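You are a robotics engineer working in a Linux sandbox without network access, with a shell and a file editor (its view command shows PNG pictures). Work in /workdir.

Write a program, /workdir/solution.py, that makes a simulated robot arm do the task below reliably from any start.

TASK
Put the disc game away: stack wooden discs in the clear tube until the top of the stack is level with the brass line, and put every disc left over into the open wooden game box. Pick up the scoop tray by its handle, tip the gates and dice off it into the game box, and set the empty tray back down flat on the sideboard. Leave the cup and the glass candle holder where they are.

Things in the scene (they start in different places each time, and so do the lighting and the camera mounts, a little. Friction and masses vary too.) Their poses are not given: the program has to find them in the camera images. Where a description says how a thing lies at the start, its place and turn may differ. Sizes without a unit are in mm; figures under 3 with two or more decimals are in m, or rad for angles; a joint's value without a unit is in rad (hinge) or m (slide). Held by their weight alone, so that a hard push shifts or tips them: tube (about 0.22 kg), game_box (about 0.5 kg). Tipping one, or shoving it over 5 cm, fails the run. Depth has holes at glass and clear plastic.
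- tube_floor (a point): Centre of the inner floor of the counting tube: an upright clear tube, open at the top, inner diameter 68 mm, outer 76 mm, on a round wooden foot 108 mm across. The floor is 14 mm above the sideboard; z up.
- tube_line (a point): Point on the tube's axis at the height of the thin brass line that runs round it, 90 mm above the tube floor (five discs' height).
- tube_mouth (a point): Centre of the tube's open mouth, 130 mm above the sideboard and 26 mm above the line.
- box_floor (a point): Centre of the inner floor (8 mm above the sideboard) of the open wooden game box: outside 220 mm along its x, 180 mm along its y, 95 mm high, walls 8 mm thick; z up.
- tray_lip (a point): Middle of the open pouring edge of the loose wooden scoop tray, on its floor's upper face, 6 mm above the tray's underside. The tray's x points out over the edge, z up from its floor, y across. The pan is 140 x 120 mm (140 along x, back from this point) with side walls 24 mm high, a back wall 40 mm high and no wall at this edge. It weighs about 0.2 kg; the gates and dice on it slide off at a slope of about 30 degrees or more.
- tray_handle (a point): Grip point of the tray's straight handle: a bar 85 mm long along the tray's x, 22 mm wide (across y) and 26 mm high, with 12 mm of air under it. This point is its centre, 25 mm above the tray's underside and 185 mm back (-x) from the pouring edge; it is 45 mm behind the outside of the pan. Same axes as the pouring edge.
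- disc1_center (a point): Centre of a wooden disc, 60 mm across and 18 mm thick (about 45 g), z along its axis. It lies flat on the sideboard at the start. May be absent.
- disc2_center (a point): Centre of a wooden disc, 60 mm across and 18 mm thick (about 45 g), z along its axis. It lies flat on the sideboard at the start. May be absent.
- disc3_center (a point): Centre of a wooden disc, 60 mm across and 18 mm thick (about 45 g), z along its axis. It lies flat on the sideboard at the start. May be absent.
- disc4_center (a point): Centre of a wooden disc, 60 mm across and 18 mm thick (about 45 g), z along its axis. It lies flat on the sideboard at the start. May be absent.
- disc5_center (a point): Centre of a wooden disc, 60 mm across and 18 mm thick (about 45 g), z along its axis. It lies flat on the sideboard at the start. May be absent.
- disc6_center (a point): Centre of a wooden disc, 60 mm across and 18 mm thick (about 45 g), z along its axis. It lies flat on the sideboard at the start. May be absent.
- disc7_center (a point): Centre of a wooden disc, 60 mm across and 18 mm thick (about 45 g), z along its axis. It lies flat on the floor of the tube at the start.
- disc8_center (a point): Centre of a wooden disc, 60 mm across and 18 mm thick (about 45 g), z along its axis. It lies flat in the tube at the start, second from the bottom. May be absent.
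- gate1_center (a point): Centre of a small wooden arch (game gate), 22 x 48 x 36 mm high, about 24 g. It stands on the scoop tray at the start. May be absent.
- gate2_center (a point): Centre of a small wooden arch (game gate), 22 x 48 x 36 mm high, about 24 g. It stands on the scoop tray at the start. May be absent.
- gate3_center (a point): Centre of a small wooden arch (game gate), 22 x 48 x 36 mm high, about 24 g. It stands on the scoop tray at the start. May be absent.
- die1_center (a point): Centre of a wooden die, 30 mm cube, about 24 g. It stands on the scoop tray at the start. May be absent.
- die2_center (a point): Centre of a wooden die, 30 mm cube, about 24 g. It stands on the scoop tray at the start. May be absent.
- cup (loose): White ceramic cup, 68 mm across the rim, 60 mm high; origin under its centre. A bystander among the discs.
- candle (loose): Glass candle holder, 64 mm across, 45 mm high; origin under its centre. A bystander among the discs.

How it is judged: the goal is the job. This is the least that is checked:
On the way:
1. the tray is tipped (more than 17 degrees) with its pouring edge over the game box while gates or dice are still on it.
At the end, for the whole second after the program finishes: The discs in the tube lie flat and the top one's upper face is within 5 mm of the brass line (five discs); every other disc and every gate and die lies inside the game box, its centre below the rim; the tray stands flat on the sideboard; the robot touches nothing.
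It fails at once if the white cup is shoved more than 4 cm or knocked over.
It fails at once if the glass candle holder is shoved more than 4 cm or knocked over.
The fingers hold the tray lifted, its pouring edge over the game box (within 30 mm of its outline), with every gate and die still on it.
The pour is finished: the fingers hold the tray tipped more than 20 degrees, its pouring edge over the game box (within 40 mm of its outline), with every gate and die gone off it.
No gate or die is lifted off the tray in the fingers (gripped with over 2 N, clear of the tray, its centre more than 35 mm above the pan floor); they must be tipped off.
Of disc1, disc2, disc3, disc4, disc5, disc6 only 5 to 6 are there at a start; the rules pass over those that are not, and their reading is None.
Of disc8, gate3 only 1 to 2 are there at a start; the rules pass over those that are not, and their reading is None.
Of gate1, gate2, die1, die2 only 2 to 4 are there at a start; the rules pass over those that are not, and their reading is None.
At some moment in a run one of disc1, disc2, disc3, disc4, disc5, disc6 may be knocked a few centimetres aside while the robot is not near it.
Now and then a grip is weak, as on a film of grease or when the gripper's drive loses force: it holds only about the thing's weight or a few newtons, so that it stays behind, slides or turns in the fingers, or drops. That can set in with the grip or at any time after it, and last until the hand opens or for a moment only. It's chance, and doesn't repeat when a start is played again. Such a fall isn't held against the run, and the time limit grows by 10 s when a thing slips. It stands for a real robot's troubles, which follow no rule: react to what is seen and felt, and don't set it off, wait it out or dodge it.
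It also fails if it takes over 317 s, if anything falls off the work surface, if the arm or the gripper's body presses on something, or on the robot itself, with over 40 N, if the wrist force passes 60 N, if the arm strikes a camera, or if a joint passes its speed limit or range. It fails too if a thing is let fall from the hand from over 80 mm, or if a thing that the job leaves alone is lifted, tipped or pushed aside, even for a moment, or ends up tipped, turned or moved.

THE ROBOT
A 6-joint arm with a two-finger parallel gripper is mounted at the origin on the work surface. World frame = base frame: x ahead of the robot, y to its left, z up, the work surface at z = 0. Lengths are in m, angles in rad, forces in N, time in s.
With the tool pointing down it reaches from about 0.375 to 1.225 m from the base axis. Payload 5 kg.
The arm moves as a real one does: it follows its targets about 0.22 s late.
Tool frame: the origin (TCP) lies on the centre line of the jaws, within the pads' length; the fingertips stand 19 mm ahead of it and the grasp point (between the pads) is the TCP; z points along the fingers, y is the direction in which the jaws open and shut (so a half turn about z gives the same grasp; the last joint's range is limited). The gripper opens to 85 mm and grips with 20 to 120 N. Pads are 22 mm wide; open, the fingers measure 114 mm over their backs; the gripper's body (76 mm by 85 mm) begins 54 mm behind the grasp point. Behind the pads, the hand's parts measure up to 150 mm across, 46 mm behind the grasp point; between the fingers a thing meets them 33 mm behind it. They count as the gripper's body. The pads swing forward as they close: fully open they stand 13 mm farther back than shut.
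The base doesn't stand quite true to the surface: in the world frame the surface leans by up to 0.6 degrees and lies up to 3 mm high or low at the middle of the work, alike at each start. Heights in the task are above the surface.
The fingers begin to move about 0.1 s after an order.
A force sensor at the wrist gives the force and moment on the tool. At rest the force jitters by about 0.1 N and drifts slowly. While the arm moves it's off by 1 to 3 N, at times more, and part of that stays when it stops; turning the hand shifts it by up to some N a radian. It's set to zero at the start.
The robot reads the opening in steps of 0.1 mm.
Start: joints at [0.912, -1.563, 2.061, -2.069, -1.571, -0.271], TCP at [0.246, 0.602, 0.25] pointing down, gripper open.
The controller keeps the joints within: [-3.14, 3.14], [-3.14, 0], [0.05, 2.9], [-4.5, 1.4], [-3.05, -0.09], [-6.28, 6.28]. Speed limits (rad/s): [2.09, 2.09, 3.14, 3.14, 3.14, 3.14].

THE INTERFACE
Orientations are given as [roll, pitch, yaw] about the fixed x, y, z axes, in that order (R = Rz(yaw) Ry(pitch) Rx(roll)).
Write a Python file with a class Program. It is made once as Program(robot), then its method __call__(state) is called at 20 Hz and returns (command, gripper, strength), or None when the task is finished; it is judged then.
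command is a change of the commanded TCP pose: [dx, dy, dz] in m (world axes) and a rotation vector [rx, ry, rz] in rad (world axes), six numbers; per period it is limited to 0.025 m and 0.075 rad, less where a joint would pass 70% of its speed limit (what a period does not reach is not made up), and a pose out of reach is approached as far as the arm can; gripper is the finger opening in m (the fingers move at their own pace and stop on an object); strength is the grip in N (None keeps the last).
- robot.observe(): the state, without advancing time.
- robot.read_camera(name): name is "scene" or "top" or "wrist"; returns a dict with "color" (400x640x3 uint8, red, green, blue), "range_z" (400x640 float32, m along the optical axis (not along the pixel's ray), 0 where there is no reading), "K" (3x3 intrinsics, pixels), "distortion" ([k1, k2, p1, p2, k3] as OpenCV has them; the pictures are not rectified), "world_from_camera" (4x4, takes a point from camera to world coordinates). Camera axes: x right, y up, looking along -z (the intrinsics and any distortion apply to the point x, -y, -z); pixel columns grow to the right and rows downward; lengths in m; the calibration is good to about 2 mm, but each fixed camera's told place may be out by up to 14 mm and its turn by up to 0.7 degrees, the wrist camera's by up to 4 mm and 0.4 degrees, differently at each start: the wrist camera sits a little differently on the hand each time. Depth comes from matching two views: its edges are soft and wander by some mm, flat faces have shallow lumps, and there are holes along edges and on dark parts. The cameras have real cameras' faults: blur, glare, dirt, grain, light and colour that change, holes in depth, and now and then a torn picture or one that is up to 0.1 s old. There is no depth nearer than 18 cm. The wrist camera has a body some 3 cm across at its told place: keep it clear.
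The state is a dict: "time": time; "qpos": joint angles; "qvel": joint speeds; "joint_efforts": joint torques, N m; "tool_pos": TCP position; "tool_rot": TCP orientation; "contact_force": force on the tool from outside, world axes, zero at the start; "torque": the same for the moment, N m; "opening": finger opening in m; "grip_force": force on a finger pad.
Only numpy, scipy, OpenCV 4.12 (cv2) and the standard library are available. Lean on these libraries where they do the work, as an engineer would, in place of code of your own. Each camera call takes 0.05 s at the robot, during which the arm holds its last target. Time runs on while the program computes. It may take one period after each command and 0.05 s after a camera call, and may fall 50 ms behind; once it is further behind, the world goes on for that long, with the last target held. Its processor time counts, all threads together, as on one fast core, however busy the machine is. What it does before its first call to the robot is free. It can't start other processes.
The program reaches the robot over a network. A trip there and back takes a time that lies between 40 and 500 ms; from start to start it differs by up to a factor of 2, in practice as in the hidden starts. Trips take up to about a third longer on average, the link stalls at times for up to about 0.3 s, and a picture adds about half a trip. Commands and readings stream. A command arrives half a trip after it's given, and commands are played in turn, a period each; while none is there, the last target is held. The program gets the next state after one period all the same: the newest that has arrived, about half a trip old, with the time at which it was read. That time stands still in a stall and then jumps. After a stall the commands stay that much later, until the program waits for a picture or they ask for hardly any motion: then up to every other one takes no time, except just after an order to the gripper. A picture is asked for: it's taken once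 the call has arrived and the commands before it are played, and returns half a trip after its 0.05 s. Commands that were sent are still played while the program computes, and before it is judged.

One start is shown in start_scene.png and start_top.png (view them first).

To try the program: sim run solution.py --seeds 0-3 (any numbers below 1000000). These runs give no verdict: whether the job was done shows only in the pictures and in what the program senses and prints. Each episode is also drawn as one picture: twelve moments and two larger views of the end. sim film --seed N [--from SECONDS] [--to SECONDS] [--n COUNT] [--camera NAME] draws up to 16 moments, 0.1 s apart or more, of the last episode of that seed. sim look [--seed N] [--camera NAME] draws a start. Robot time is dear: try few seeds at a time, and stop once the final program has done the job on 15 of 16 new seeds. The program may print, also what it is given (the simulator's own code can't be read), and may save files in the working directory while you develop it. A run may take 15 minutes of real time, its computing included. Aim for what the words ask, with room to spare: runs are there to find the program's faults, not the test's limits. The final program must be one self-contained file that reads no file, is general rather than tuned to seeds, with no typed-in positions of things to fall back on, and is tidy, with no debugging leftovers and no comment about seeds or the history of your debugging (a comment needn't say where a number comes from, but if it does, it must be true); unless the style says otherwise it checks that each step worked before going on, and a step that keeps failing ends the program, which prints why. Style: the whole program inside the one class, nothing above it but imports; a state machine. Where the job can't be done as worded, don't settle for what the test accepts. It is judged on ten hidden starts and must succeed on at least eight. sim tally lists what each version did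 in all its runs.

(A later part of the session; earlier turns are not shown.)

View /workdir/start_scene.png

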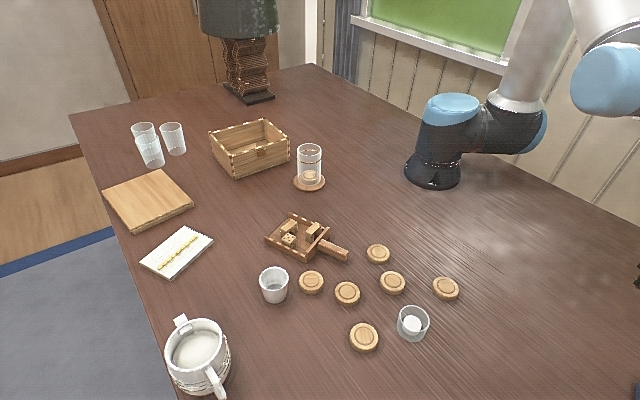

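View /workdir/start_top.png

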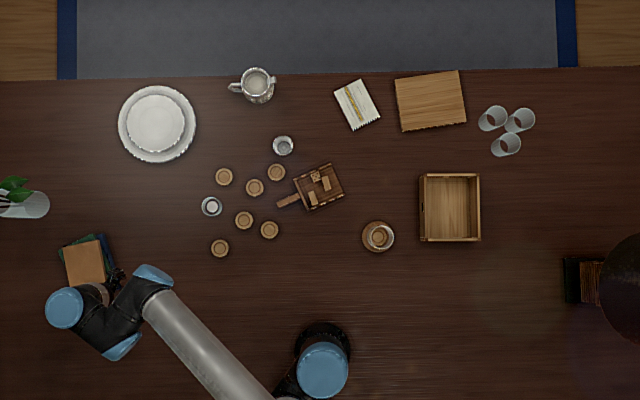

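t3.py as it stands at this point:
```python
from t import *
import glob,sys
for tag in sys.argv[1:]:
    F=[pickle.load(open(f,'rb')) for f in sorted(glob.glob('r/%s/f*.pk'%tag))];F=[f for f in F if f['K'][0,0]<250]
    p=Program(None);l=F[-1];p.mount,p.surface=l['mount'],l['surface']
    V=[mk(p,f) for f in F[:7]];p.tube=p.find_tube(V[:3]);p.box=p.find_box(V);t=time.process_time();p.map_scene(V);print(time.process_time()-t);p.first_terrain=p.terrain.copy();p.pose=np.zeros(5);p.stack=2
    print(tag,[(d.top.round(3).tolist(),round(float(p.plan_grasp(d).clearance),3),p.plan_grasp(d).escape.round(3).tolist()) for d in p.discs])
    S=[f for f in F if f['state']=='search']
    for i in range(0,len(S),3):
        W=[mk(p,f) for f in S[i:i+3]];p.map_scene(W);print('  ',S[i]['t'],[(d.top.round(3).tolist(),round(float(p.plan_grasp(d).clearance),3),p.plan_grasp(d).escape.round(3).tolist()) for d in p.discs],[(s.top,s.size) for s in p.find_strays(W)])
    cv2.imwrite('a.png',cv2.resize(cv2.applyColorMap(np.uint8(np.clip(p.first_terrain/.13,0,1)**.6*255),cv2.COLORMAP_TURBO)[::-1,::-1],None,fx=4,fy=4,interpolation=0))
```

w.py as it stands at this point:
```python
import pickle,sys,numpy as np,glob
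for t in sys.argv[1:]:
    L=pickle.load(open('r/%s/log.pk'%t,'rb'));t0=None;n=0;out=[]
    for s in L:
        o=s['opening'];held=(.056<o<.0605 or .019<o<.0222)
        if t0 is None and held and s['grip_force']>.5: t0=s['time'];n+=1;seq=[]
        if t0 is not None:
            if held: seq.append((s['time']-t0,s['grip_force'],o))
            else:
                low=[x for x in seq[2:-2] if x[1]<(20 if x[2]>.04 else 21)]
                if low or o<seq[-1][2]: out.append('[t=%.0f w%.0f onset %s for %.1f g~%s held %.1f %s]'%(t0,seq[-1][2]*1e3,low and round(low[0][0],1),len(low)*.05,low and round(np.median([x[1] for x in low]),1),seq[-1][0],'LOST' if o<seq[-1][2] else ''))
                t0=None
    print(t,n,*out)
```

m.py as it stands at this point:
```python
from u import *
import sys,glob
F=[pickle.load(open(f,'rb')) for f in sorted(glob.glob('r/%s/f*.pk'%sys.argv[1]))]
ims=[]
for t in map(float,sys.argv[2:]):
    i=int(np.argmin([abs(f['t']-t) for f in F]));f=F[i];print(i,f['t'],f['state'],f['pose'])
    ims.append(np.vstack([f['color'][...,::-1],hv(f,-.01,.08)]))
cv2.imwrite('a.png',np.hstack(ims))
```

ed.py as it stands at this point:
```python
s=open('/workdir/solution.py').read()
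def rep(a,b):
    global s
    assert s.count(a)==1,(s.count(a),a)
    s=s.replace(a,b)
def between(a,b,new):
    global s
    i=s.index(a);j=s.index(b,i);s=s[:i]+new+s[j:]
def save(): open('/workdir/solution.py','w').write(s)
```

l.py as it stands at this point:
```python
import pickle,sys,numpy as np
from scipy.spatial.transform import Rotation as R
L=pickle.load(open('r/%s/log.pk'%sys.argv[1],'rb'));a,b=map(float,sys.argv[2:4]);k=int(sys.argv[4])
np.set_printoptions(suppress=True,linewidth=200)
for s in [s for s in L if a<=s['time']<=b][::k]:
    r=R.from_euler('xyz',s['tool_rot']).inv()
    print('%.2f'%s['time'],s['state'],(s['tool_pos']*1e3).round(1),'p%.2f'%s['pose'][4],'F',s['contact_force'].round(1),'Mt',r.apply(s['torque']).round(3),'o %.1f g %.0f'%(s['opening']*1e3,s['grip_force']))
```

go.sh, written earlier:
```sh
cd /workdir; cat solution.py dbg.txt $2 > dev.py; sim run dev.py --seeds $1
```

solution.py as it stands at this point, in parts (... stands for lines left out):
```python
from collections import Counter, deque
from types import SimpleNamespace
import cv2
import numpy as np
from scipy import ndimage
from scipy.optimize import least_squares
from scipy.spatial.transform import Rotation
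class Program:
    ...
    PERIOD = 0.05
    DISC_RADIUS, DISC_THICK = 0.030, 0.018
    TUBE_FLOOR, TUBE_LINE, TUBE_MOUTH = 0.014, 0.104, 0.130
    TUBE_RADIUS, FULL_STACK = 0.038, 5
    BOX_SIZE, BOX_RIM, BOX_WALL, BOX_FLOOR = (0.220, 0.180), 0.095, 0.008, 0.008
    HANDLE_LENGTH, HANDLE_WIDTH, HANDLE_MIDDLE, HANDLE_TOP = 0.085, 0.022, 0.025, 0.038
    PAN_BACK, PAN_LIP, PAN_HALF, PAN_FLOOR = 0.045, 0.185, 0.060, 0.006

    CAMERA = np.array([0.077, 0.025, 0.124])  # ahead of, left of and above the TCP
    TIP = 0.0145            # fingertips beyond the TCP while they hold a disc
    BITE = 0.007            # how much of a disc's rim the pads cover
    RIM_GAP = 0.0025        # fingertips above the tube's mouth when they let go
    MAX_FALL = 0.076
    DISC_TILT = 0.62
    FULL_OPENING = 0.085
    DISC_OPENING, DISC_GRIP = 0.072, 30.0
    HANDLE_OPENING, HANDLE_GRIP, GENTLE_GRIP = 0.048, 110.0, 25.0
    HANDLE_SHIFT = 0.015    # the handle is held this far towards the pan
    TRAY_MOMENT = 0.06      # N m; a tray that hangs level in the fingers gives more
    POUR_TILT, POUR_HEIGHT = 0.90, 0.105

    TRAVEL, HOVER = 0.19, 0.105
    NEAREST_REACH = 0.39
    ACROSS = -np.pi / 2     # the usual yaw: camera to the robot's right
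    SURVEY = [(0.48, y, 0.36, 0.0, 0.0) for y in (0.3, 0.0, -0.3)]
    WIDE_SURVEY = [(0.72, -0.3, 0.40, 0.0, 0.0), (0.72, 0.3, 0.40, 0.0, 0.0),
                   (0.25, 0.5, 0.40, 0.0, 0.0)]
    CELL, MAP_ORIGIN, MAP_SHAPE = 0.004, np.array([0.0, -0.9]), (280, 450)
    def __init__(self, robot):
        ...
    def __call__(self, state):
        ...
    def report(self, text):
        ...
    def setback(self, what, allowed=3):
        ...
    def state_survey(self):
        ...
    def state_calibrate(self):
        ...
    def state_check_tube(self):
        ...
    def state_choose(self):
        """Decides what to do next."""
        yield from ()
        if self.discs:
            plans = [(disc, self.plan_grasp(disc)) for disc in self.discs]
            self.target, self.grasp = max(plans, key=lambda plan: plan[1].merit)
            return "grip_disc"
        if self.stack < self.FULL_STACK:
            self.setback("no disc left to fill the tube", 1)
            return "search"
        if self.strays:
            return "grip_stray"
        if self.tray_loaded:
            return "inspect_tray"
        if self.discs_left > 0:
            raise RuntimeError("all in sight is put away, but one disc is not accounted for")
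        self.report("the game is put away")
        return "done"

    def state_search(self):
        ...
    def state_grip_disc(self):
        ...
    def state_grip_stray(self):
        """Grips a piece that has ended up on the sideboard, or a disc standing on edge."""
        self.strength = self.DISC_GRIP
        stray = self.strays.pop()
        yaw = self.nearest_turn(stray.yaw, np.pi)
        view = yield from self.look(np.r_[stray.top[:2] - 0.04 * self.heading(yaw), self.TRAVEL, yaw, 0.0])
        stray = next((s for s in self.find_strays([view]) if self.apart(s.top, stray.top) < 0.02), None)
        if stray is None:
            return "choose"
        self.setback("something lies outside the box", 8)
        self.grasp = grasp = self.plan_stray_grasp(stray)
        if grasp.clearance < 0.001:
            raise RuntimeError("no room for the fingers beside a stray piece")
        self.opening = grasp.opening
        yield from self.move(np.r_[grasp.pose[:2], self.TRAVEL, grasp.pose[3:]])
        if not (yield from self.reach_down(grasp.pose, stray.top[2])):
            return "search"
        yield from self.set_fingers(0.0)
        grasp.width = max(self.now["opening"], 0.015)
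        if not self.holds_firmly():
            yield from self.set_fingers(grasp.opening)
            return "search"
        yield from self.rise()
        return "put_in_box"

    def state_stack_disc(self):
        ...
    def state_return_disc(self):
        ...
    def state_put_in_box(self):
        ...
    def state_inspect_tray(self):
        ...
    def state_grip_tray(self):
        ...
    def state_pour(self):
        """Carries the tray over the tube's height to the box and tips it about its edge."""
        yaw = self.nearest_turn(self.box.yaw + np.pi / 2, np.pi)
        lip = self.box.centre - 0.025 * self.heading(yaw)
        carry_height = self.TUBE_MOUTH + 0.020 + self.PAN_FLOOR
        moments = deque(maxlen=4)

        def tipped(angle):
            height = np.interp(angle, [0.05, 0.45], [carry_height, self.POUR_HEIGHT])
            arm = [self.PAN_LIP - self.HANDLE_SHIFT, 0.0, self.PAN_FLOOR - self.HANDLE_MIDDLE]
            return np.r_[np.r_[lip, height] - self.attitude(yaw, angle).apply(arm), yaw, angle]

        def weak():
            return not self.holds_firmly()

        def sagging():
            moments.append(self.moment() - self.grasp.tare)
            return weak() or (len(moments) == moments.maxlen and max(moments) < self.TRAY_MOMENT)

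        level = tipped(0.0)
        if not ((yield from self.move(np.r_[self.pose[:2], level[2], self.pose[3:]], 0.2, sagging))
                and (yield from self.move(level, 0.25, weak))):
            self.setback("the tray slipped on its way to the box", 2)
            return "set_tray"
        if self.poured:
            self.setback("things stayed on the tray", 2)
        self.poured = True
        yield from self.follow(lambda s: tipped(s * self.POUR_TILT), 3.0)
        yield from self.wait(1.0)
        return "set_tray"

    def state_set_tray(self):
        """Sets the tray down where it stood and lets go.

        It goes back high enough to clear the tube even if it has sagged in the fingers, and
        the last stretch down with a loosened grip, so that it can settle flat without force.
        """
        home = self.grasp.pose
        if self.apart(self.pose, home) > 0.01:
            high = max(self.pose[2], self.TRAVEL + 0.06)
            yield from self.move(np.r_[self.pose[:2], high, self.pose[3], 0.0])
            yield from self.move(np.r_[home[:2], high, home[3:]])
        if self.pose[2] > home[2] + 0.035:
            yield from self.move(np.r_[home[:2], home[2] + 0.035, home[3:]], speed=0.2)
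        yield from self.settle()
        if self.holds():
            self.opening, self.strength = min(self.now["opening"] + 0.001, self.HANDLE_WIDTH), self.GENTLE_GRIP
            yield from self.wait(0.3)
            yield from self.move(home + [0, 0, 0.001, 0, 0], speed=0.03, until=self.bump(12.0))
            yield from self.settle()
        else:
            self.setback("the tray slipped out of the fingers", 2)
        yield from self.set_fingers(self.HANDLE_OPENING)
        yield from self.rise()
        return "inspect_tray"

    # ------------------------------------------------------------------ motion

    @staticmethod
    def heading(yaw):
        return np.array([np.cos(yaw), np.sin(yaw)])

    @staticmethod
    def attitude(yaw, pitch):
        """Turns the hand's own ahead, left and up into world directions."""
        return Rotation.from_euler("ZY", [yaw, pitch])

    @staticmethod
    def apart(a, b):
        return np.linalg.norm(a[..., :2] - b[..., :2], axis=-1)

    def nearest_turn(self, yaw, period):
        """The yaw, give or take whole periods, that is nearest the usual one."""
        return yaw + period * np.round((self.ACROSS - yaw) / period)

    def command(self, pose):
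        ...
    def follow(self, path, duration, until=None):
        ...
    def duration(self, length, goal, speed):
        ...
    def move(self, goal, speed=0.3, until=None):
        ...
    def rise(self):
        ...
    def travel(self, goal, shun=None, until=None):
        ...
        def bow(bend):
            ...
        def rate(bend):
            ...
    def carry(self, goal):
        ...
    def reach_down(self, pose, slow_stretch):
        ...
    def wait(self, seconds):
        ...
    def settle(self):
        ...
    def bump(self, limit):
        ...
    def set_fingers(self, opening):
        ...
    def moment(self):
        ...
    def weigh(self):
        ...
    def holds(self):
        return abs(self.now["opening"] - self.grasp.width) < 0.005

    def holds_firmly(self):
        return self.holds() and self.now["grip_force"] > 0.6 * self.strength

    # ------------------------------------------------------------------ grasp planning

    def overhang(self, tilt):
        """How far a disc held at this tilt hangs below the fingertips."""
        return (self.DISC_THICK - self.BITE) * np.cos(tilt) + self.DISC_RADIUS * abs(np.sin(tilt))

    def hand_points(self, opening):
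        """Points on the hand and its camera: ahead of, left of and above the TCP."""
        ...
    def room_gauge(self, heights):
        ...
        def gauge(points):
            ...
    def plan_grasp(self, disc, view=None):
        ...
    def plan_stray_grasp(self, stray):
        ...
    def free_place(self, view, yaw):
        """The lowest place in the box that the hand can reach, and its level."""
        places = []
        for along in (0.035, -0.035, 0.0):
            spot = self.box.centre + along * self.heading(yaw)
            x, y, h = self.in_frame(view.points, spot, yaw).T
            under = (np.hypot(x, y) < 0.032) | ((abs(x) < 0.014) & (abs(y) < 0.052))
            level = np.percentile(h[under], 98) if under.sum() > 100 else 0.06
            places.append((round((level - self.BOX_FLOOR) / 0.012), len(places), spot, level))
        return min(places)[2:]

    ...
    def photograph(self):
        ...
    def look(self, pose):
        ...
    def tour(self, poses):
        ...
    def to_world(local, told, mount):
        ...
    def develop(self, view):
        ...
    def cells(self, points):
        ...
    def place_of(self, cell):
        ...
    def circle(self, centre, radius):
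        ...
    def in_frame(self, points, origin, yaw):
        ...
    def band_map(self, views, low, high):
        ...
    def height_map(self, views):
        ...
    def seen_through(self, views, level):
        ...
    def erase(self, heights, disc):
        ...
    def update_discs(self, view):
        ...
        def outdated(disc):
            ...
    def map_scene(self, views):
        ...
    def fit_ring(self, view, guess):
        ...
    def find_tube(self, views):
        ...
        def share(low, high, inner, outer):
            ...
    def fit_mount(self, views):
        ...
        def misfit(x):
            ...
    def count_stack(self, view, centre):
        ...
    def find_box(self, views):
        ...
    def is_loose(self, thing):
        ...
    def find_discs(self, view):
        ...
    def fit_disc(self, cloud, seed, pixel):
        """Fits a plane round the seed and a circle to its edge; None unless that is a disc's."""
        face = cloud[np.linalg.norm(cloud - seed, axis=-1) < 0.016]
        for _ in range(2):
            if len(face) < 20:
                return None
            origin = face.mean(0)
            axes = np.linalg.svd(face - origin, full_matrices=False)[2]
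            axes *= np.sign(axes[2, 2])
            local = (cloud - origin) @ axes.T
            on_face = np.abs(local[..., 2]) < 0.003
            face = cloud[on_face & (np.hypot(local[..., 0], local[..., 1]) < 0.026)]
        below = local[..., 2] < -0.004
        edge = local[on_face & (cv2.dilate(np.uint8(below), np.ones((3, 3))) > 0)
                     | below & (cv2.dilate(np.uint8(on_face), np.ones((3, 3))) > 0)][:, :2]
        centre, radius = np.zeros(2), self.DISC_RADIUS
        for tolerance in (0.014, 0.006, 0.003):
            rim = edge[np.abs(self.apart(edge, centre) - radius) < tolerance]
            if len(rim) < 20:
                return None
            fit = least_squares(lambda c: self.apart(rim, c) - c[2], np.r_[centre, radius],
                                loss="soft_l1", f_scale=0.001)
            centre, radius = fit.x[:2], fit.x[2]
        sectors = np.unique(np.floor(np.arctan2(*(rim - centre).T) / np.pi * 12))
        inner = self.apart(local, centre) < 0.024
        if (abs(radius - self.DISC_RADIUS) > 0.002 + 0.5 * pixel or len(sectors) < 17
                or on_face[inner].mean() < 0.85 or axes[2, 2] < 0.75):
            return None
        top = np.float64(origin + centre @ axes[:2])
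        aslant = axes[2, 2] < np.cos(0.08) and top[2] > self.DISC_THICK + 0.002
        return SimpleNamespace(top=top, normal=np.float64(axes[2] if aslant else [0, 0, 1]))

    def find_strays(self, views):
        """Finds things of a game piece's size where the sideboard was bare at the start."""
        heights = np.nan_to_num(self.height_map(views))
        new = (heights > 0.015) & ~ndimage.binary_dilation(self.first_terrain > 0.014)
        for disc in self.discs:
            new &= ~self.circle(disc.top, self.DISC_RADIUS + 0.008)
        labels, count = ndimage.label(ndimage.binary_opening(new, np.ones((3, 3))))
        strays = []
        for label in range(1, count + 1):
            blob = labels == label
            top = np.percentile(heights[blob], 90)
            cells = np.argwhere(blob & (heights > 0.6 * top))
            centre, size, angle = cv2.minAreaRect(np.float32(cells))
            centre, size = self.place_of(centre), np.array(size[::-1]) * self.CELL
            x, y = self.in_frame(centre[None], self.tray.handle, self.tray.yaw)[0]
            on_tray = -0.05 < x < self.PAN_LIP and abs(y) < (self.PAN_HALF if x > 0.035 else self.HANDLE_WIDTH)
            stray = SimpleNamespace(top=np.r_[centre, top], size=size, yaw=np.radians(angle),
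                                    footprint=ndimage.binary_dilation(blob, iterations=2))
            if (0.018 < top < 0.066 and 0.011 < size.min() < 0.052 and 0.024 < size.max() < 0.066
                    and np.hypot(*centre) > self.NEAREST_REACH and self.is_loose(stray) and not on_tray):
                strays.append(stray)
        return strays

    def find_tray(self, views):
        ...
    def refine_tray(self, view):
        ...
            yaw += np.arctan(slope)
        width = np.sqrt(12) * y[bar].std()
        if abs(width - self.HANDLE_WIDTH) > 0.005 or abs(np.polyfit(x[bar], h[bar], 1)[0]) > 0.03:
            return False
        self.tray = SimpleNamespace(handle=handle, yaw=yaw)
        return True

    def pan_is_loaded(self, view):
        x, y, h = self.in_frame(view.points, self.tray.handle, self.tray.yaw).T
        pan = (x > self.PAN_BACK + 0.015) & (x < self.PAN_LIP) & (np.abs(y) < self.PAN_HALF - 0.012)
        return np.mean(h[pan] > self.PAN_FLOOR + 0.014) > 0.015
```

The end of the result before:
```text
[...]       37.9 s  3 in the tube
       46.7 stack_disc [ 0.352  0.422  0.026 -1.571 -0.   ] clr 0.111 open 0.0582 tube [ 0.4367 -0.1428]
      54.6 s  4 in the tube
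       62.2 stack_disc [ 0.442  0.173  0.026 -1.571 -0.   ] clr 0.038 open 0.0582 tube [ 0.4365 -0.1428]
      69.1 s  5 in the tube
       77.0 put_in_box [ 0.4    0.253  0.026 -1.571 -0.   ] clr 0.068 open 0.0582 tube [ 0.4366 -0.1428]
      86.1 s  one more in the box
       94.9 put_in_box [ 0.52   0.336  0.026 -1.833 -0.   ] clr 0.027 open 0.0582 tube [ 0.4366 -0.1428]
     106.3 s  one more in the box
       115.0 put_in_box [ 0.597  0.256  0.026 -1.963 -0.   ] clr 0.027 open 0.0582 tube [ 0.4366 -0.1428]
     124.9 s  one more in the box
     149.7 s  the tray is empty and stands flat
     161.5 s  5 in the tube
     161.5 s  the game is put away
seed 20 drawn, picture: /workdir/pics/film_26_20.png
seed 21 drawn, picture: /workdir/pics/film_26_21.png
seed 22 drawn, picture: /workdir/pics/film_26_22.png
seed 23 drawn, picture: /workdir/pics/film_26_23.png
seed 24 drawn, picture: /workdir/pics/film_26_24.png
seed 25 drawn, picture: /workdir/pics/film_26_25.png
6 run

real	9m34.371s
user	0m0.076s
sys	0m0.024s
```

```bash
cd /workdir; OPENBLAS_NUM_THREADS=1 python3 t3.py 8; python3 w.py 4 5 6 7 8 9; python3 m.py 8 162.9 156 153; cat > e.py <<'E'
import cv2,sys,numpy as np
ims=[cv2.imread(f) for f in sys.argv[1:]];ims=[np.hstack([i[675:,:600][60:300,0:600],i[675:,600:][60:300,100:560]]) for i in ims]
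if len(ims)%2: ims.append(ims[0]*0)
cv2.imwrite('b.png',np.vstack([np.hstack(ims[i:i+2]) for i in range(0,len(ims),2)]))
E
cp a.png c.png; python3 e.py pics/film_26_2?.png
```

View /workdir/c.png

View /workdir/b.png

```text
2.296014722
8 [([0.7, 0.166, 0.018], 0.024, [0.0, 0.0]), ([0.366, 0.377, 0.018], 0.068, [0.0, 0.0]), ([0.497, 0.315, 0.018], 0.035, [0.0, 0.0]), ([0.557, 0.238, 0.018], 0.024, [0.0, 0.0]), ([0.634, 0.287, 0.018], 0.024, [0.0, 0.0]), ([0.471, 0.17, 0.018], 0.022, [0.0, 0.0])]
   151.4917 [([0.777, -0.113, 0.012], -0.002, [-0.01, 0.0])] []
   166.6167 [] []
4 6
5 7
6 6
7 7
8 8 [t=75 w60 onset 0.2 for 1.2 g~13.5 held 1.5 ]
9 7
30 162.8583 grip_disc [ 0.77724429 -0.11347566  0.11727067 -1.57079633  0.        ]
28 156.0583 search [ 0.48 -0.3   0.36  0.    0.  ]
27 153.825 search [0.48 0.   0.36 0.   0.  ]
```

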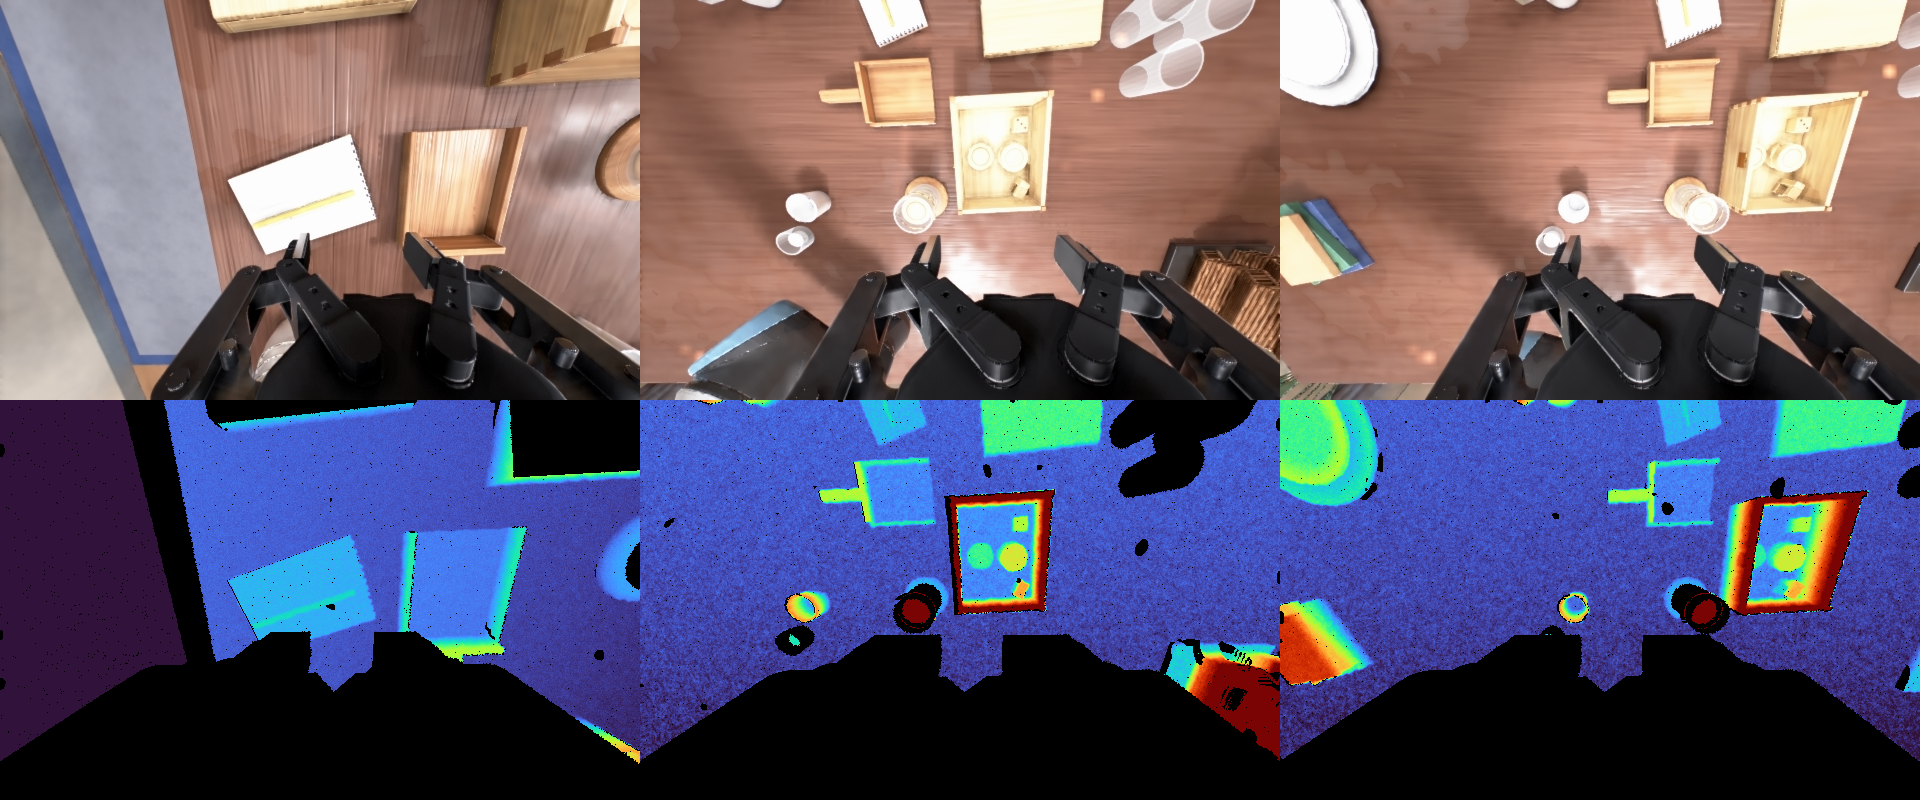

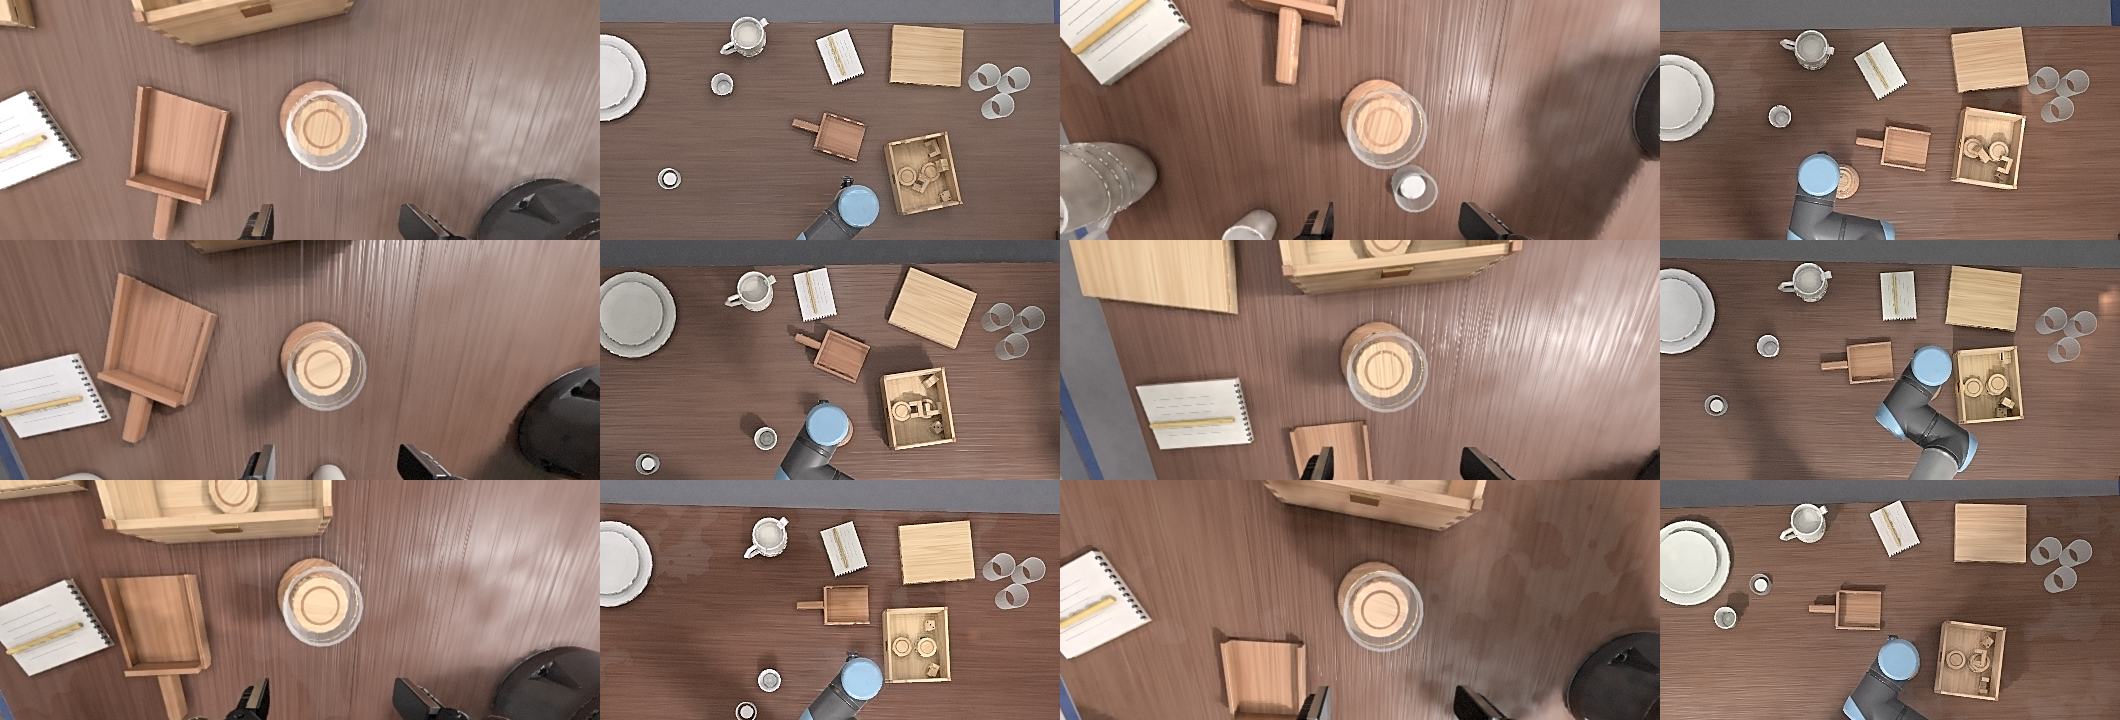

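```bash
cd /workdir; python3 - <<'E'
from ed import *
rep("TIP = 0.0145 ","TIP = 0.015  ")
rep("for along in (0.035, -0.035, 0.0):","for along in (-0.035, 0.035):")
rep('''        """The lowest place in the box that the hand can reach, and its level."""''','''        """The lower of two places in the box, and its level; the near one if they are alike."""''')
rep('''        if (abs(radius - self.DISC_RADIUS) > 0.002 + 0.5 * pixel or len(sectors) < 17
                or on_face[inner].mean() < 0.85 or axes[2, 2] < 0.75):
            return None
        top = np.float64(origin + centre @ axes[:2])
''','''        top = np.float64(origin + centre @ axes[:2])
        if (abs(radius - self.DISC_RADIUS) > 0.002 + 0.5 * pixel or len(sectors) < 17
                or on_face[inner].mean() < 0.85 or axes[2, 2] < 0.75 or top[2] < self.DISC_THICK - 0.002):
            return None
''')
save()
E
cat > x2.txt <<'E'
Sol.find_discs=lambda s,v:[]
Sol.count_stack=lambda s,v,c:5
_c=Program.__call__
def call(s,st):
    c=_c(s,st)
    if c is None: return c
    if not hasattr(s,'t0') and s.state=='pour' and WHEN(s): s.t0=st['time'];print('INJECT',s.t0)
    if hasattr(s,'t0') and c[1]==0.0 and not getattr(s,'over',0): return c[0],LOOSE,c[2]
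    if hasattr(s,'t0') and c[1]>0.03: s.over=1
    return c
Program.__call__=call
E
(cat x2.txt; echo 'WHEN=lambda s:s.pose[4]>.89;LOOSE=.02192') > x2a.txt
(cat x2.txt; echo 'WHEN=lambda s:s.pose[2]>.15;LOOSE=.02192') > x2b.txt
bash go.sh 23 x2a.txt;  bash go.sh 22 x2b.txt
```

```text
seed 23: stopped at 40.21 s: the force at the wrist passed 60 N (40.21 s, 0.47 s of it while the program computed)
  peaks (forces smoothed over 0.04 s; joint_speed as a share of its limit): {'wrist_N': 73.07, 'joint_speed': 0.36}
  printed:
    TAG 10
      18.1 s  0 discs on the sideboard
       mount [ 4.8 -0.8  9.2 -0.6  0.3 -5.   2.3  3.1] surf [ 6.83 -3.09 -7.43] z(.4,0)=-4.70 tube [ 0.5686 -0.2079] namespace(centre=array([ 0.56669648, -0.39647486]), yaw=np.float64(0.10232849252907364)) namespace(handle=array([0.624, 0.072]), yaw=np.float64(4.817108735504349))
      21.8 s  5 in the tube
    INJECT 34.7167
seed 23 drawn, picture: /workdir/pics/film_27_23.png
1 run
seed 22: ran (112.88 s, 0.44 s of it while the program computed)
  peaks (forces smoothed over 0.04 s; joint_speed as a share of its limit): {'wrist_N': 7.34, 'joint_speed': 0.36}
  printed:
    TAG 11
      17.9 s  0 discs on the sideboard
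       mount [-1.9 -0.4  2.4 -0.5  0.4 -0.6 -0.1  2.8] surf [ 6.84 -2.91 -6.94] z(.4,0)=-4.20 tube [ 0.4388 -0.1018] namespace(centre=array([ 0.4968484 , -0.34272377]), yaw=np.float64(0.1335258776659394)) namespace(handle=array([ 0.712, -0.016]), yaw=np.float64(4.328416544945937))
      21.6 s  5 in the tube
    INJECT 29.7
      30.2 s  the tray slipped on its way to the box
      68.1 s  things stayed on the tray
      89.5 s  things stayed on the tray
     111.4 s  giving up in pour: things stayed on the tray
seed 22 drawn, picture: /workdir/pics/film_28_22.png
1 run
```

```bash
cd /workdir; sim film --seed 23 --from 34.5 --to 40.2 --n 16 --camera scene; sim film --seed 22 --from 29 --to 36 --n 12 --camera scene; python3 l.py 11 29 37 4
```

View /workdir/pics/film_28_22.png

View /workdir/pics/film_27_23.png

```text
picture: /workdir/pics/part_2_23.png
picture: /workdir/pics/part_3_22.png
29.04 grip_tray [702.4 -36.7  37.7] p0.00 F [ 2.7  1.8 -3.2] Mt [ 0.096 -0.268 -0.13 ] o 20.6 g 108
29.24 pour [702.4 -36.7  37.8] p0.00 F [ 2.5  1.7 -2.7] Mt [ 0.012 -0.252 -0.081] o 20.6 g 108
29.43 pour [702.3 -36.7  38.3] p0.00 F [ 2.5  1.4 -3.7] Mt [ 0.029 -0.262 -0.085] o 20.6 g 108
29.63 pour [702.3 -36.7  49. ] p0.00 F [ 2.5  2.1 -5.2] Mt [ 0.083 -0.284 -0.134] o 20.6 g 108
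29.70 pour [702.3 -36.7  56. ] p0.00 F [ 3.4  2.5 -3.3] Mt [ 0.023 -0.249 -0.087] o 20.6 g 108
30.02 pour [702.8 -36.8 102.5] p0.00 F [ 2.1  0.8 -1.7] Mt [ 0.038 -0.268 -0.084] o 20.6 g 108
30.23 pour [702.6 -36.8 129. ] p0.00 F [ 2.5  0.9 -2.5] Mt [ 0.103 -0.354 -0.135] o 21.2 g 62
30.41 set_tray [702.8 -36.9 155.3] p0.00 F [ 1.9  0.9 -1.4] Mt [ 0.009  0.121 -0.1  ] o 21.9 g 4
30.64 set_tray [701.6 -37.3 170.5] p0.00 F [ 2.6  1.9 -1.6] Mt [ 0.016 -0.062 -0.12 ] o 21.9 g 4
30.84 set_tray [700.5 -37.9 164.6] p0.00 F [1.2 3.9 5.2] Mt [-0.221 -0.509 -0.105] o 21.9 g 5
31.01 set_tray [701.2 -37.8 144.8] p0.00 F [1.9 2.9 3.4] Mt [ 0.147 -0.528 -0.106] o 21.9 g 6
31.22 set_tray [701.8 -37.5 108.4] p0.00 F [ 2.8  2.3 -1.1] Mt [ 0.128 -0.189 -0.116] o 21.9 g 4
31.44 set_tray [702.3 -37.   73.6] p0.00 F [ 3.7  2.4 -0.6] Mt [ 0.099 -0.389 -0.1  ] o 21.9 g 5
31.60 set_tray [702.3 -36.8  61.7] p0.00 F [ 3.4  3.  -0.6] Mt [ 0.079 -0.385 -0.07 ] o 21.9 g 5
31.83 set_tray [702.5 -36.7  58.3] p0.00 F [ 3.2  3.  -0.6] Mt [ 0.051 -0.401 -0.052] o 21.9 g 5
32.02 set_tray [702.5 -36.7  58. ] p0.00 F [ 2.8  3.2 -0.4] Mt [ 0.013 -0.396 -0.053] o 21.9 g 5
32.23 set_tray [702.5 -36.7  57.9] p0.00 F [ 2.8  2.7 -0.7] Mt [ 0.046 -0.402 -0.062] o 22.0 g 3
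32.42 set_tray [702.6 -36.7  58. ] p0.00 F [ 2.9  2.8 -0.5] Mt [ 0.036 -0.402 -0.06 ] o 22.0 g 3
32.64 set_tray [702.6 -36.7  57.3] p0.00 F [ 3.   2.6 -0.2] Mt [ 0.031 -0.416 -0.061] o 22.0 g 3
32.83 set_tray [702.6 -36.7  54.8] p0.00 F [ 2.9  3.5 -0.2] Mt [ 0.021 -0.394 -0.06 ] o 22.0 g 3
33.01 set_tray [702.6 -36.7  51.2] p0.00 F [ 2.8  2.7 -0.6] Mt [ 0.016 -0.385 -0.06 ] o 22.0 g 3
33.23 set_tray [702.6 -36.7  45.5] p0.00 F [ 2.6  3.4 -0.9] Mt [ 0.011 -0.373 -0.035] o 22.0 g 4
33.42 set_tray [702.5 -36.7  39.6] p0.00 F [ 2.6  3.2 -0.2] Mt [-0.004 -0.372 -0.054] o 22.0 g 4
33.63 set_tray [702.5 -36.7  33.7] p0.00 F [2.9 3.1 0.1] Mt [-0.004 -0.346 -0.033] o 22.0 g 4
33.84 set_tray [702.8 -36.8  29. ] p0.00 F [0.6 3.  6.3] Mt [-0.493 -0.181 -0.045] o 22.0 g 5
34.04 set_tray [702.8 -36.8  25.8] p0.00 F [1.5 2.8 5.8] Mt [-0.345 -0.227 -0.058] o 22.0 g 5
34.23 set_tray [702.8 -36.8  24.6] p0.00 F [1.4 3.3 5.6] Mt [-0.31  -0.238 -0.051] o 22.0 g 5
34.43 set_tray [702.8 -36.8  24.3] p0.00 F [1.2 3.3 6. ] Mt [-0.387 -0.266 -0.045] o 22.0 g 5
34.64 set_tray [702.8 -36.8  24.3] p0.00 F [0.8 3.4 6.7] Mt [-0.47  -0.254 -0.035] o 22.0 g 5
34.83 set_tray [702.8 -36.8  24.3] p0.00 F [0.7 3.3 6.8] Mt [-0.46  -0.236 -0.043] o 22.0 g 5
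35.03 set_tray [702.8 -36.8  24.3] p0.00 F [0.9 3.4 6.4] Mt [-0.477 -0.227 -0.056] o 22.0 g 5
35.23 set_tray [702.8 -36.8  24.3] p0.00 F [0.8 3.4 6.8] Mt [-0.458 -0.233 -0.047] o 22.0 g 5
35.44 set_tray [702.8 -36.8  24.3] p0.00 F [0.6 3.5 6.4] Mt [-0.472 -0.239 -0.038] o 22.0 g 5
35.64 set_tray [702.8 -36.8  24.3] p0.00 F [0.7 3.4 6.7] Mt [-0.485 -0.227 -0.039] o 22.0 g 5
35.83 set_tray [702.8 -36.8  24.3] p0.00 F [0.9 3.5 6.4] Mt [-0.486 -0.24  -0.06 ] o 22.0 g 5
36.04 set_tray [702.9 -36.8  24.3] p0.00 F [0.5 3.2 6.5] Mt [-0.489 -0.236 -0.036] o 22.0 g 5
36.23 set_tray [702.6 -36.8  24.1] p0.00 F [2.8 1.8 0.5] Mt [ 0.045 -0.047 -0.1  ] o 35.4 g 0
36.43 set_tray [702.6 -36.8  24. ] p0.00 F [2.5 1.8 0.5] Mt [ 0.034 -0.046 -0.106] o 48.0 g 0
36.62 set_tray [702.6 -36.8  24. ] p0.00 F [2.4 1.7 0.2] Mt [ 0.042 -0.059 -0.105] o 48.0 g 0
36.83 set_tray [702.5 -36.8  24.4] p0.00 F [ 2.7  1.9 -0.4] Mt [ 0.039 -0.047 -0.099] o 48.0 g 0
```

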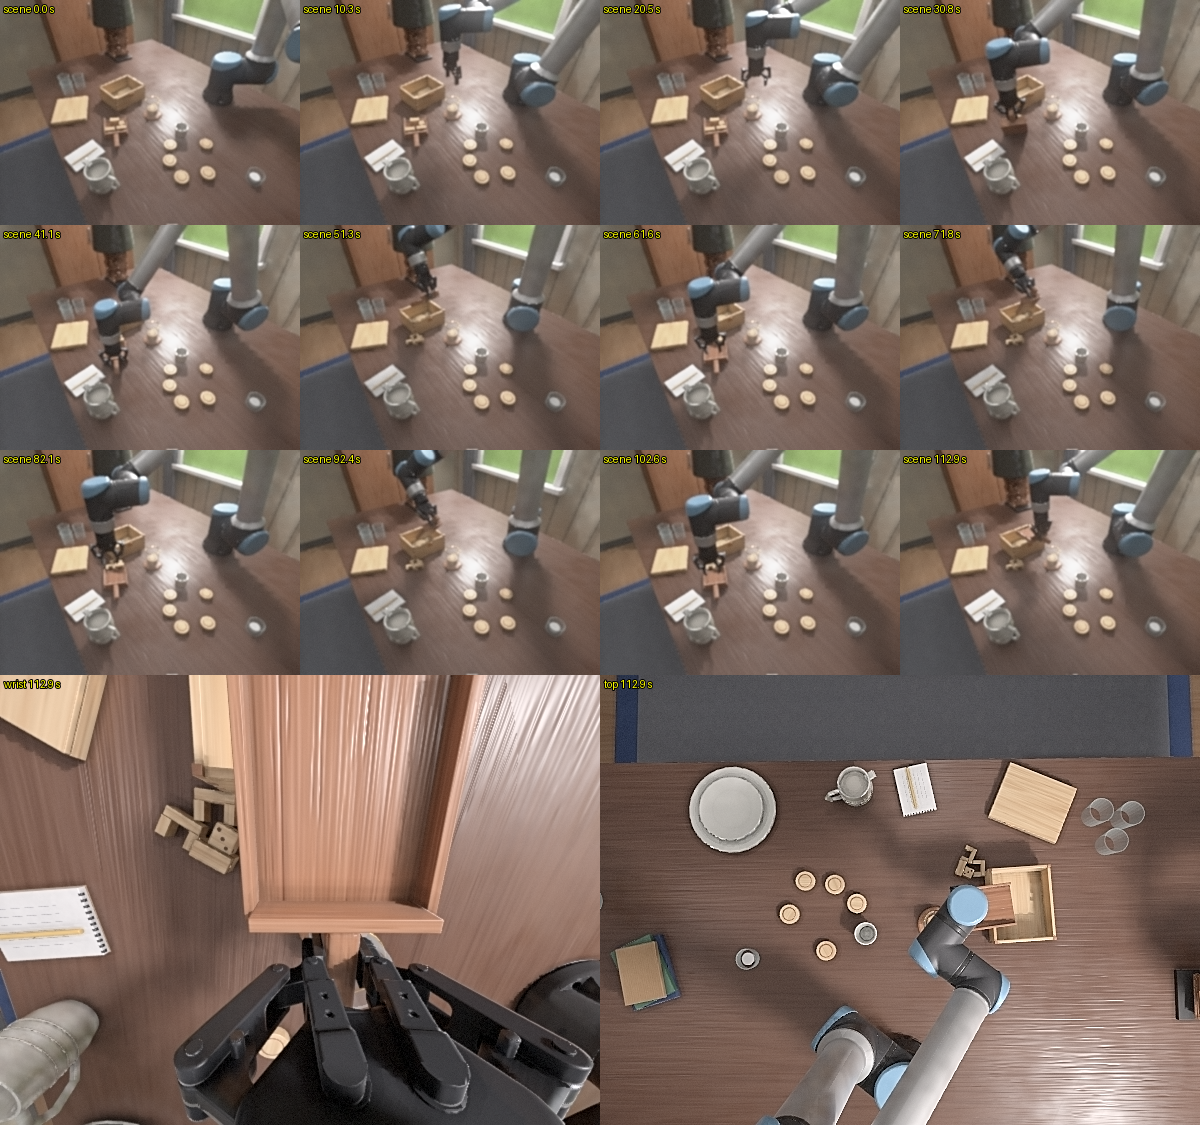

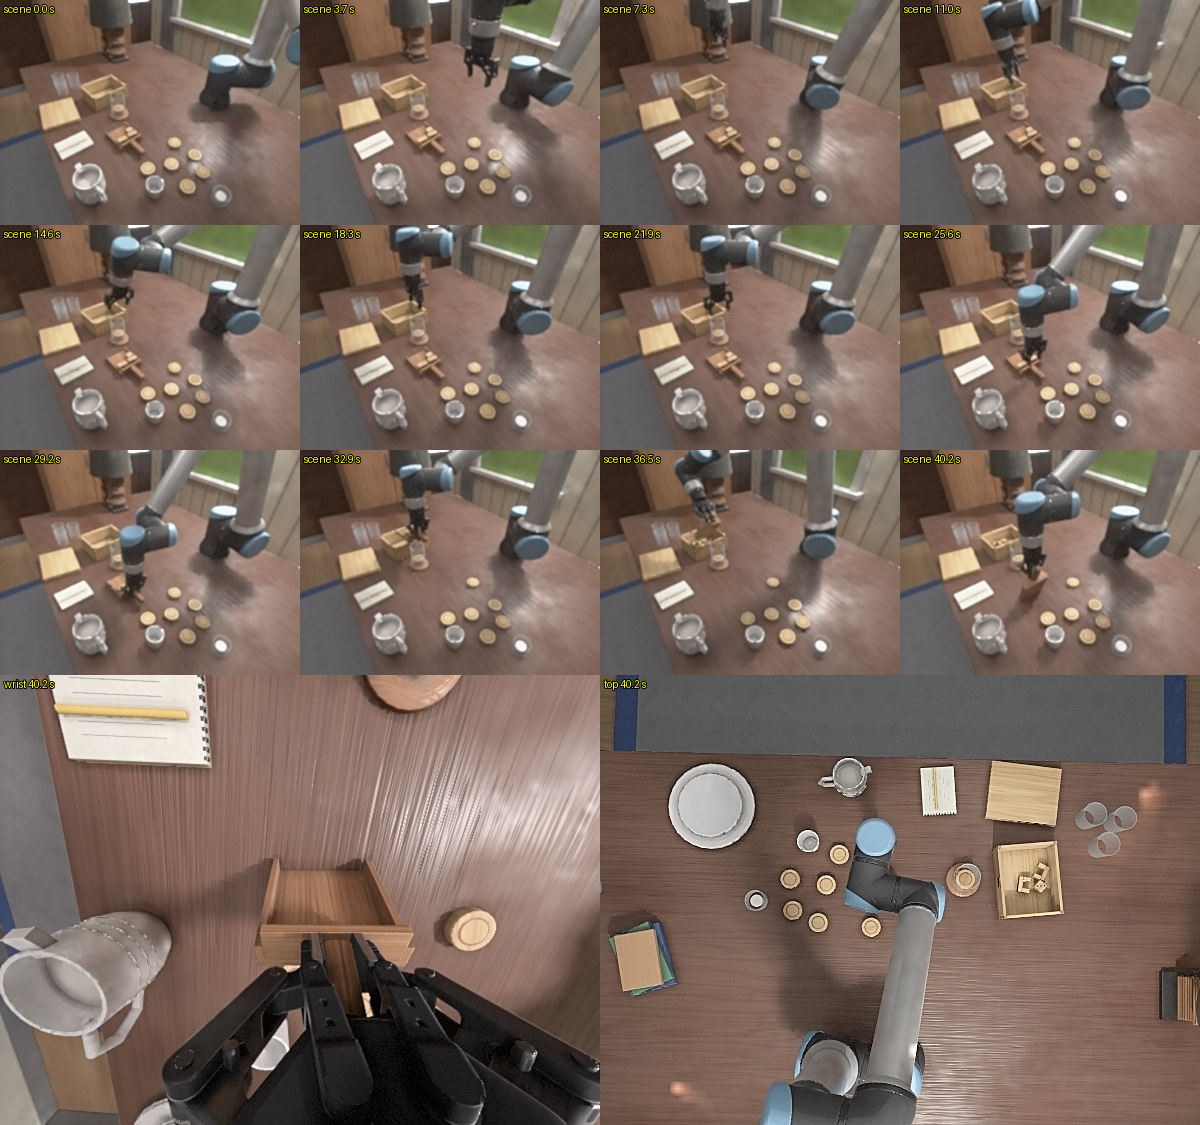

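```bash
cd /workdir; python3 - <<'E'
from ed import *
between('    def state_set_tray','    # ------------------------------------------------------------------ motion','''    def state_set_tray(self):
        """Sets the tray down where it stood and lets go.

        It goes back high enough to clear the tube even if it has swung down in the fingers.
        If it has, it is stood on its edge and laid flat from there. The grip is loosened for
        the last stretch, so that the tray can settle without force.
        """
        home, sag = self.grasp.pose, 0.0
        lip = home[:3] + self.lip_from_hand(home[3], 0.0)

        def on_edge(angle):
            return np.r_[lip - self.lip_from_hand(home[3], angle), home[3:]]

        if self.apart(self.pose, home) > 0.01:
            high = self.TUBE_MOUTH + self.PAN_LIP + 0.01
            yield from self.move(np.r_[self.pose[:2], high, self.pose[3], 0.0])
            sag = self.tray_sag((yield from self.look(np.r_[home[:2], high, home[3:]])))
        if sag > 0:
            self.setback("the tray has swung down in the fingers", 2)
            yield from self.move(np.r_[on_edge(sag)[:2], self.pose[2:]], speed=0.12)
        approach = on_edge(sag) + [0, 0, 0.035, 0, 0]
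        if self.pose[2] > approach[2]:
            yield from self.move(approach, speed=0.22)
        yield from self.settle()
        if self.holds():
            self.opening, self.strength = min(self.now["opening"] + 0.001, self.HANDLE_WIDTH), self.GENTLE_GRIP
            yield from self.wait(0.3)
            gap, blocked = np.array([0, 0, 0.001, 0, 0]), self.bump(20.0 if sag > 0 else 12.0)
            yield from self.move(on_edge(sag) + gap, speed=0.03, until=blocked)
            if sag > 0:
                yield from self.follow(lambda s: on_edge((1 - s) * sag) + gap, 5.0 * sag, until=blocked)
            yield from self.settle()
        else:
            self.setback("the tray slipped out of the fingers", 2)
        yield from self.set_fingers(self.HANDLE_OPENING)
        yield from self.rise()
        return "inspect_tray"

''')
rep('''            arm = [self.PAN_LIP - self.HANDLE_SHIFT, 0.0, self.PAN_FLOOR - self.HANDLE_MIDDLE]
            return np.r_[np.r_[lip, height] - self.attitude(yaw, angle).apply(arm), yaw, angle]
''','''            return np.r_[np.r_[lip, height] - self.lip_from_hand(yaw, angle), yaw, angle]
''')
rep("carry_height = self.TUBE_MOUTH + 0.020 + self.PAN_FLOOR","carry_height = self.TUBE_MOUTH + 0.020")
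rep("POUR_TILT, POUR_HEIGHT = 0.90, 0.105","POUR_TILT, POUR_HEIGHT = 0.90, 0.100")
rep('''    def overhang(self''','''    def lip_from_hand(self, yaw, tilt):
        """From the TCP to the underside of the pouring edge of the tray it holds."""
        return self.attitude(yaw, tilt).apply([self.PAN_LIP - self.HANDLE_SHIFT, 0.0, -self.HANDLE_MIDDLE])

    def overhang(self''')
rep("(x < self.PAN_LIP) & (np.abs(y) < self.PAN_HALF - 0.012)","(x < self.PAN_LIP - 0.010) & (np.abs(y) < self.PAN_HALF - 0.012)")
rep('''    def pan_is_loaded(self, view):''','''    def tray_sag(self, view):
        """The angle by which the held tray hangs down. A level one is too near to give depth."""
        x, y, h = self.in_frame(view.points, self.pose[:2], self.pose[3]).T
        drop = self.pose[2] - h
        reach = np.hypot(x, drop)
        pan = (np.abs(y) < 0.045) & (reach > 0.06) & (reach < 0.18)
        if pan.sum() < 300:
            return 0.0
        floor = np.arcsin((self.HANDLE_MIDDLE - self.PAN_FLOOR) / reach[pan])
        return float(np.median(np.arctan2(drop[pan], x[pan]) - floor))

    def pan_is_loaded(self, view):''')
rep('''        if self.strays:
            return "grip_stray"
''','''        if any(stray.single for stray in self.strays):
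            return "grip_stray"
''')
rep('''        if self.discs_left > 0:
            raise''','''        if self.strays:
            raise RuntimeError("pieces lie in a heap outside the box")
        if self.discs_left > 0:
            raise''')
rep("        stray = self.strays.pop()\n","        self.strays.sort(key=lambda stray: stray.single)\n        stray = self.strays.pop()\n")
rep("if self.apart(s.top, stray.top) < 0.02), None)","\n                      if s.single and self.apart(s.top, stray.top) < 0.02), None)")
rep("self.find_strays([view]) \n","self.find_strays([view])\n")
rep('''        """Finds things of a game piece's size where the sideboard was bare at the start."""''','''        """Finds things that lie where the sideboard was bare at the start."""''')
rep('''                                    footprint=ndimage.binary_dilation(blob, iterations=2))
            if (0.018 < top < 0.066 and 0.011 < size.min() < 0.052 and 0.024 < size.max() < 0.066
''','''                                    footprint=ndimage.binary_dilation(blob, iterations=2),
                                    single=size.min() < 0.052 and size.max() < 0.066)
            if (0.018 < top < 0.066 and size.min() > 0.011 and size.max() > 0.024
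''')
save()
E
cat > x3.txt <<'E'
# lay one disc on edge and see whether it is recovered
Sol.count_stack=lambda s,v,c:5
_u=Sol.update_discs
def upd(s,v):
    if getattr(s,'did',0):
        s.discs=[];return []
    return _u(s,v)
Sol.update_discs=upd
_pg=Sol.plan_grasp
def pg(s,d,v=None):
    k=s.stack;s.stack=1;r=_pg(s,d,v);s.stack=k;return r
Sol.plan_grasp=pg
_pb=Sol.state_put_in_box
def pb(s):
    if getattr(s,'did',0): return (yield from _pb(s))
    s.did=1
    for d in s.discs: s.first_terrain[s.circle(d.top,.036)]=.02
    p=s.grasp.pose.copy();p[3]=-1.57;p[4]=.93
    yield from s.move(np.r_[.55,.0,.2,p[3:]] if 0 else np.r_[p[:2],.19,p[3:]])
    yield from s.move(np.r_[p[:2],.062,p[3:]],speed=.1);yield from s.settle()
    yield from s.set_fingers(.085)
    s.discs_left=1;s.tray_loaded=False;s.WIDE_SURVEY=s.WIDE_SURVEY
    return 'search'
Sol.state_put_in_box=pb
E
bash go.sh 23 x2a.txt; bash go.sh 25 x3.txt
```

```text
seed 23: ran (66.04 s, 0.67 s of it while the program computed)
  peaks (forces smoothed over 0.04 s; joint_speed as a share of its limit): {'wrist_N': 33.19, 'joint_speed': 0.41}
  printed:
    TAG 12
      18.1 s  0 discs on the sideboard
       mount [ 4.8 -0.8  9.2 -0.6  0.3 -5.   2.3  3.1] surf [ 6.83 -3.09 -7.43] z(.4,0)=-4.70 tube [ 0.5686 -0.2079] namespace(centre=array([ 0.56669648, -0.39647486]), yaw=np.float64(0.10232849252907364)) namespace(handle=array([0.624, 0.072]), yaw=np.float64(4.817108735504349))
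      21.8 s  5 in the tube
    INJECT 34.7167
      39.6 s  the tray has swung down in the fingers
      52.9 s  the tray is empty and stands flat
      64.3 s  5 in the tube
      64.3 s  giving up in choose: pieces lie in a heap outside the box
seed 23 drawn, picture: /workdir/pics/film_29_23.png
1 run
seed 25: ran (59.32 s, 1.52 s of it while the program computed)
  peaks (forces smoothed over 0.04 s; joint_speed as a share of its limit): {'wrist_N': 10.56, 'joint_speed': 0.48}
  printed:
    TAG 13
      17.6 s  6 discs on the sideboard
       mount [-1.7 -6.   2.9  1.7  1.3 -2.4 -2.1  2.9] surf [ 6.75 -2.97 -7.46] z(.4,0)=-4.76 tube [ 0.4368 -0.1431] namespace(centre=array([ 0.44004714, -0.34343027]), yaw=np.float64(2.9880024581593876)) namespace(handle=array([0.62 , 0.108]), yaw=np.float64(4.60766922526503))
      21.7 s  5 in the tube
       30.5 put_in_box [ 0.322  0.345  0.024 -1.571 -0.62 ] clr 0.034 open 0.0581 tube [ 0.4367 -0.1428]
      57.6 s  5 in the tube
      57.6 s  giving up in choose: pieces lie in a heap outside the box
seed 25 drawn, picture: /workdir/pics/film_30_25.png
1 run
```

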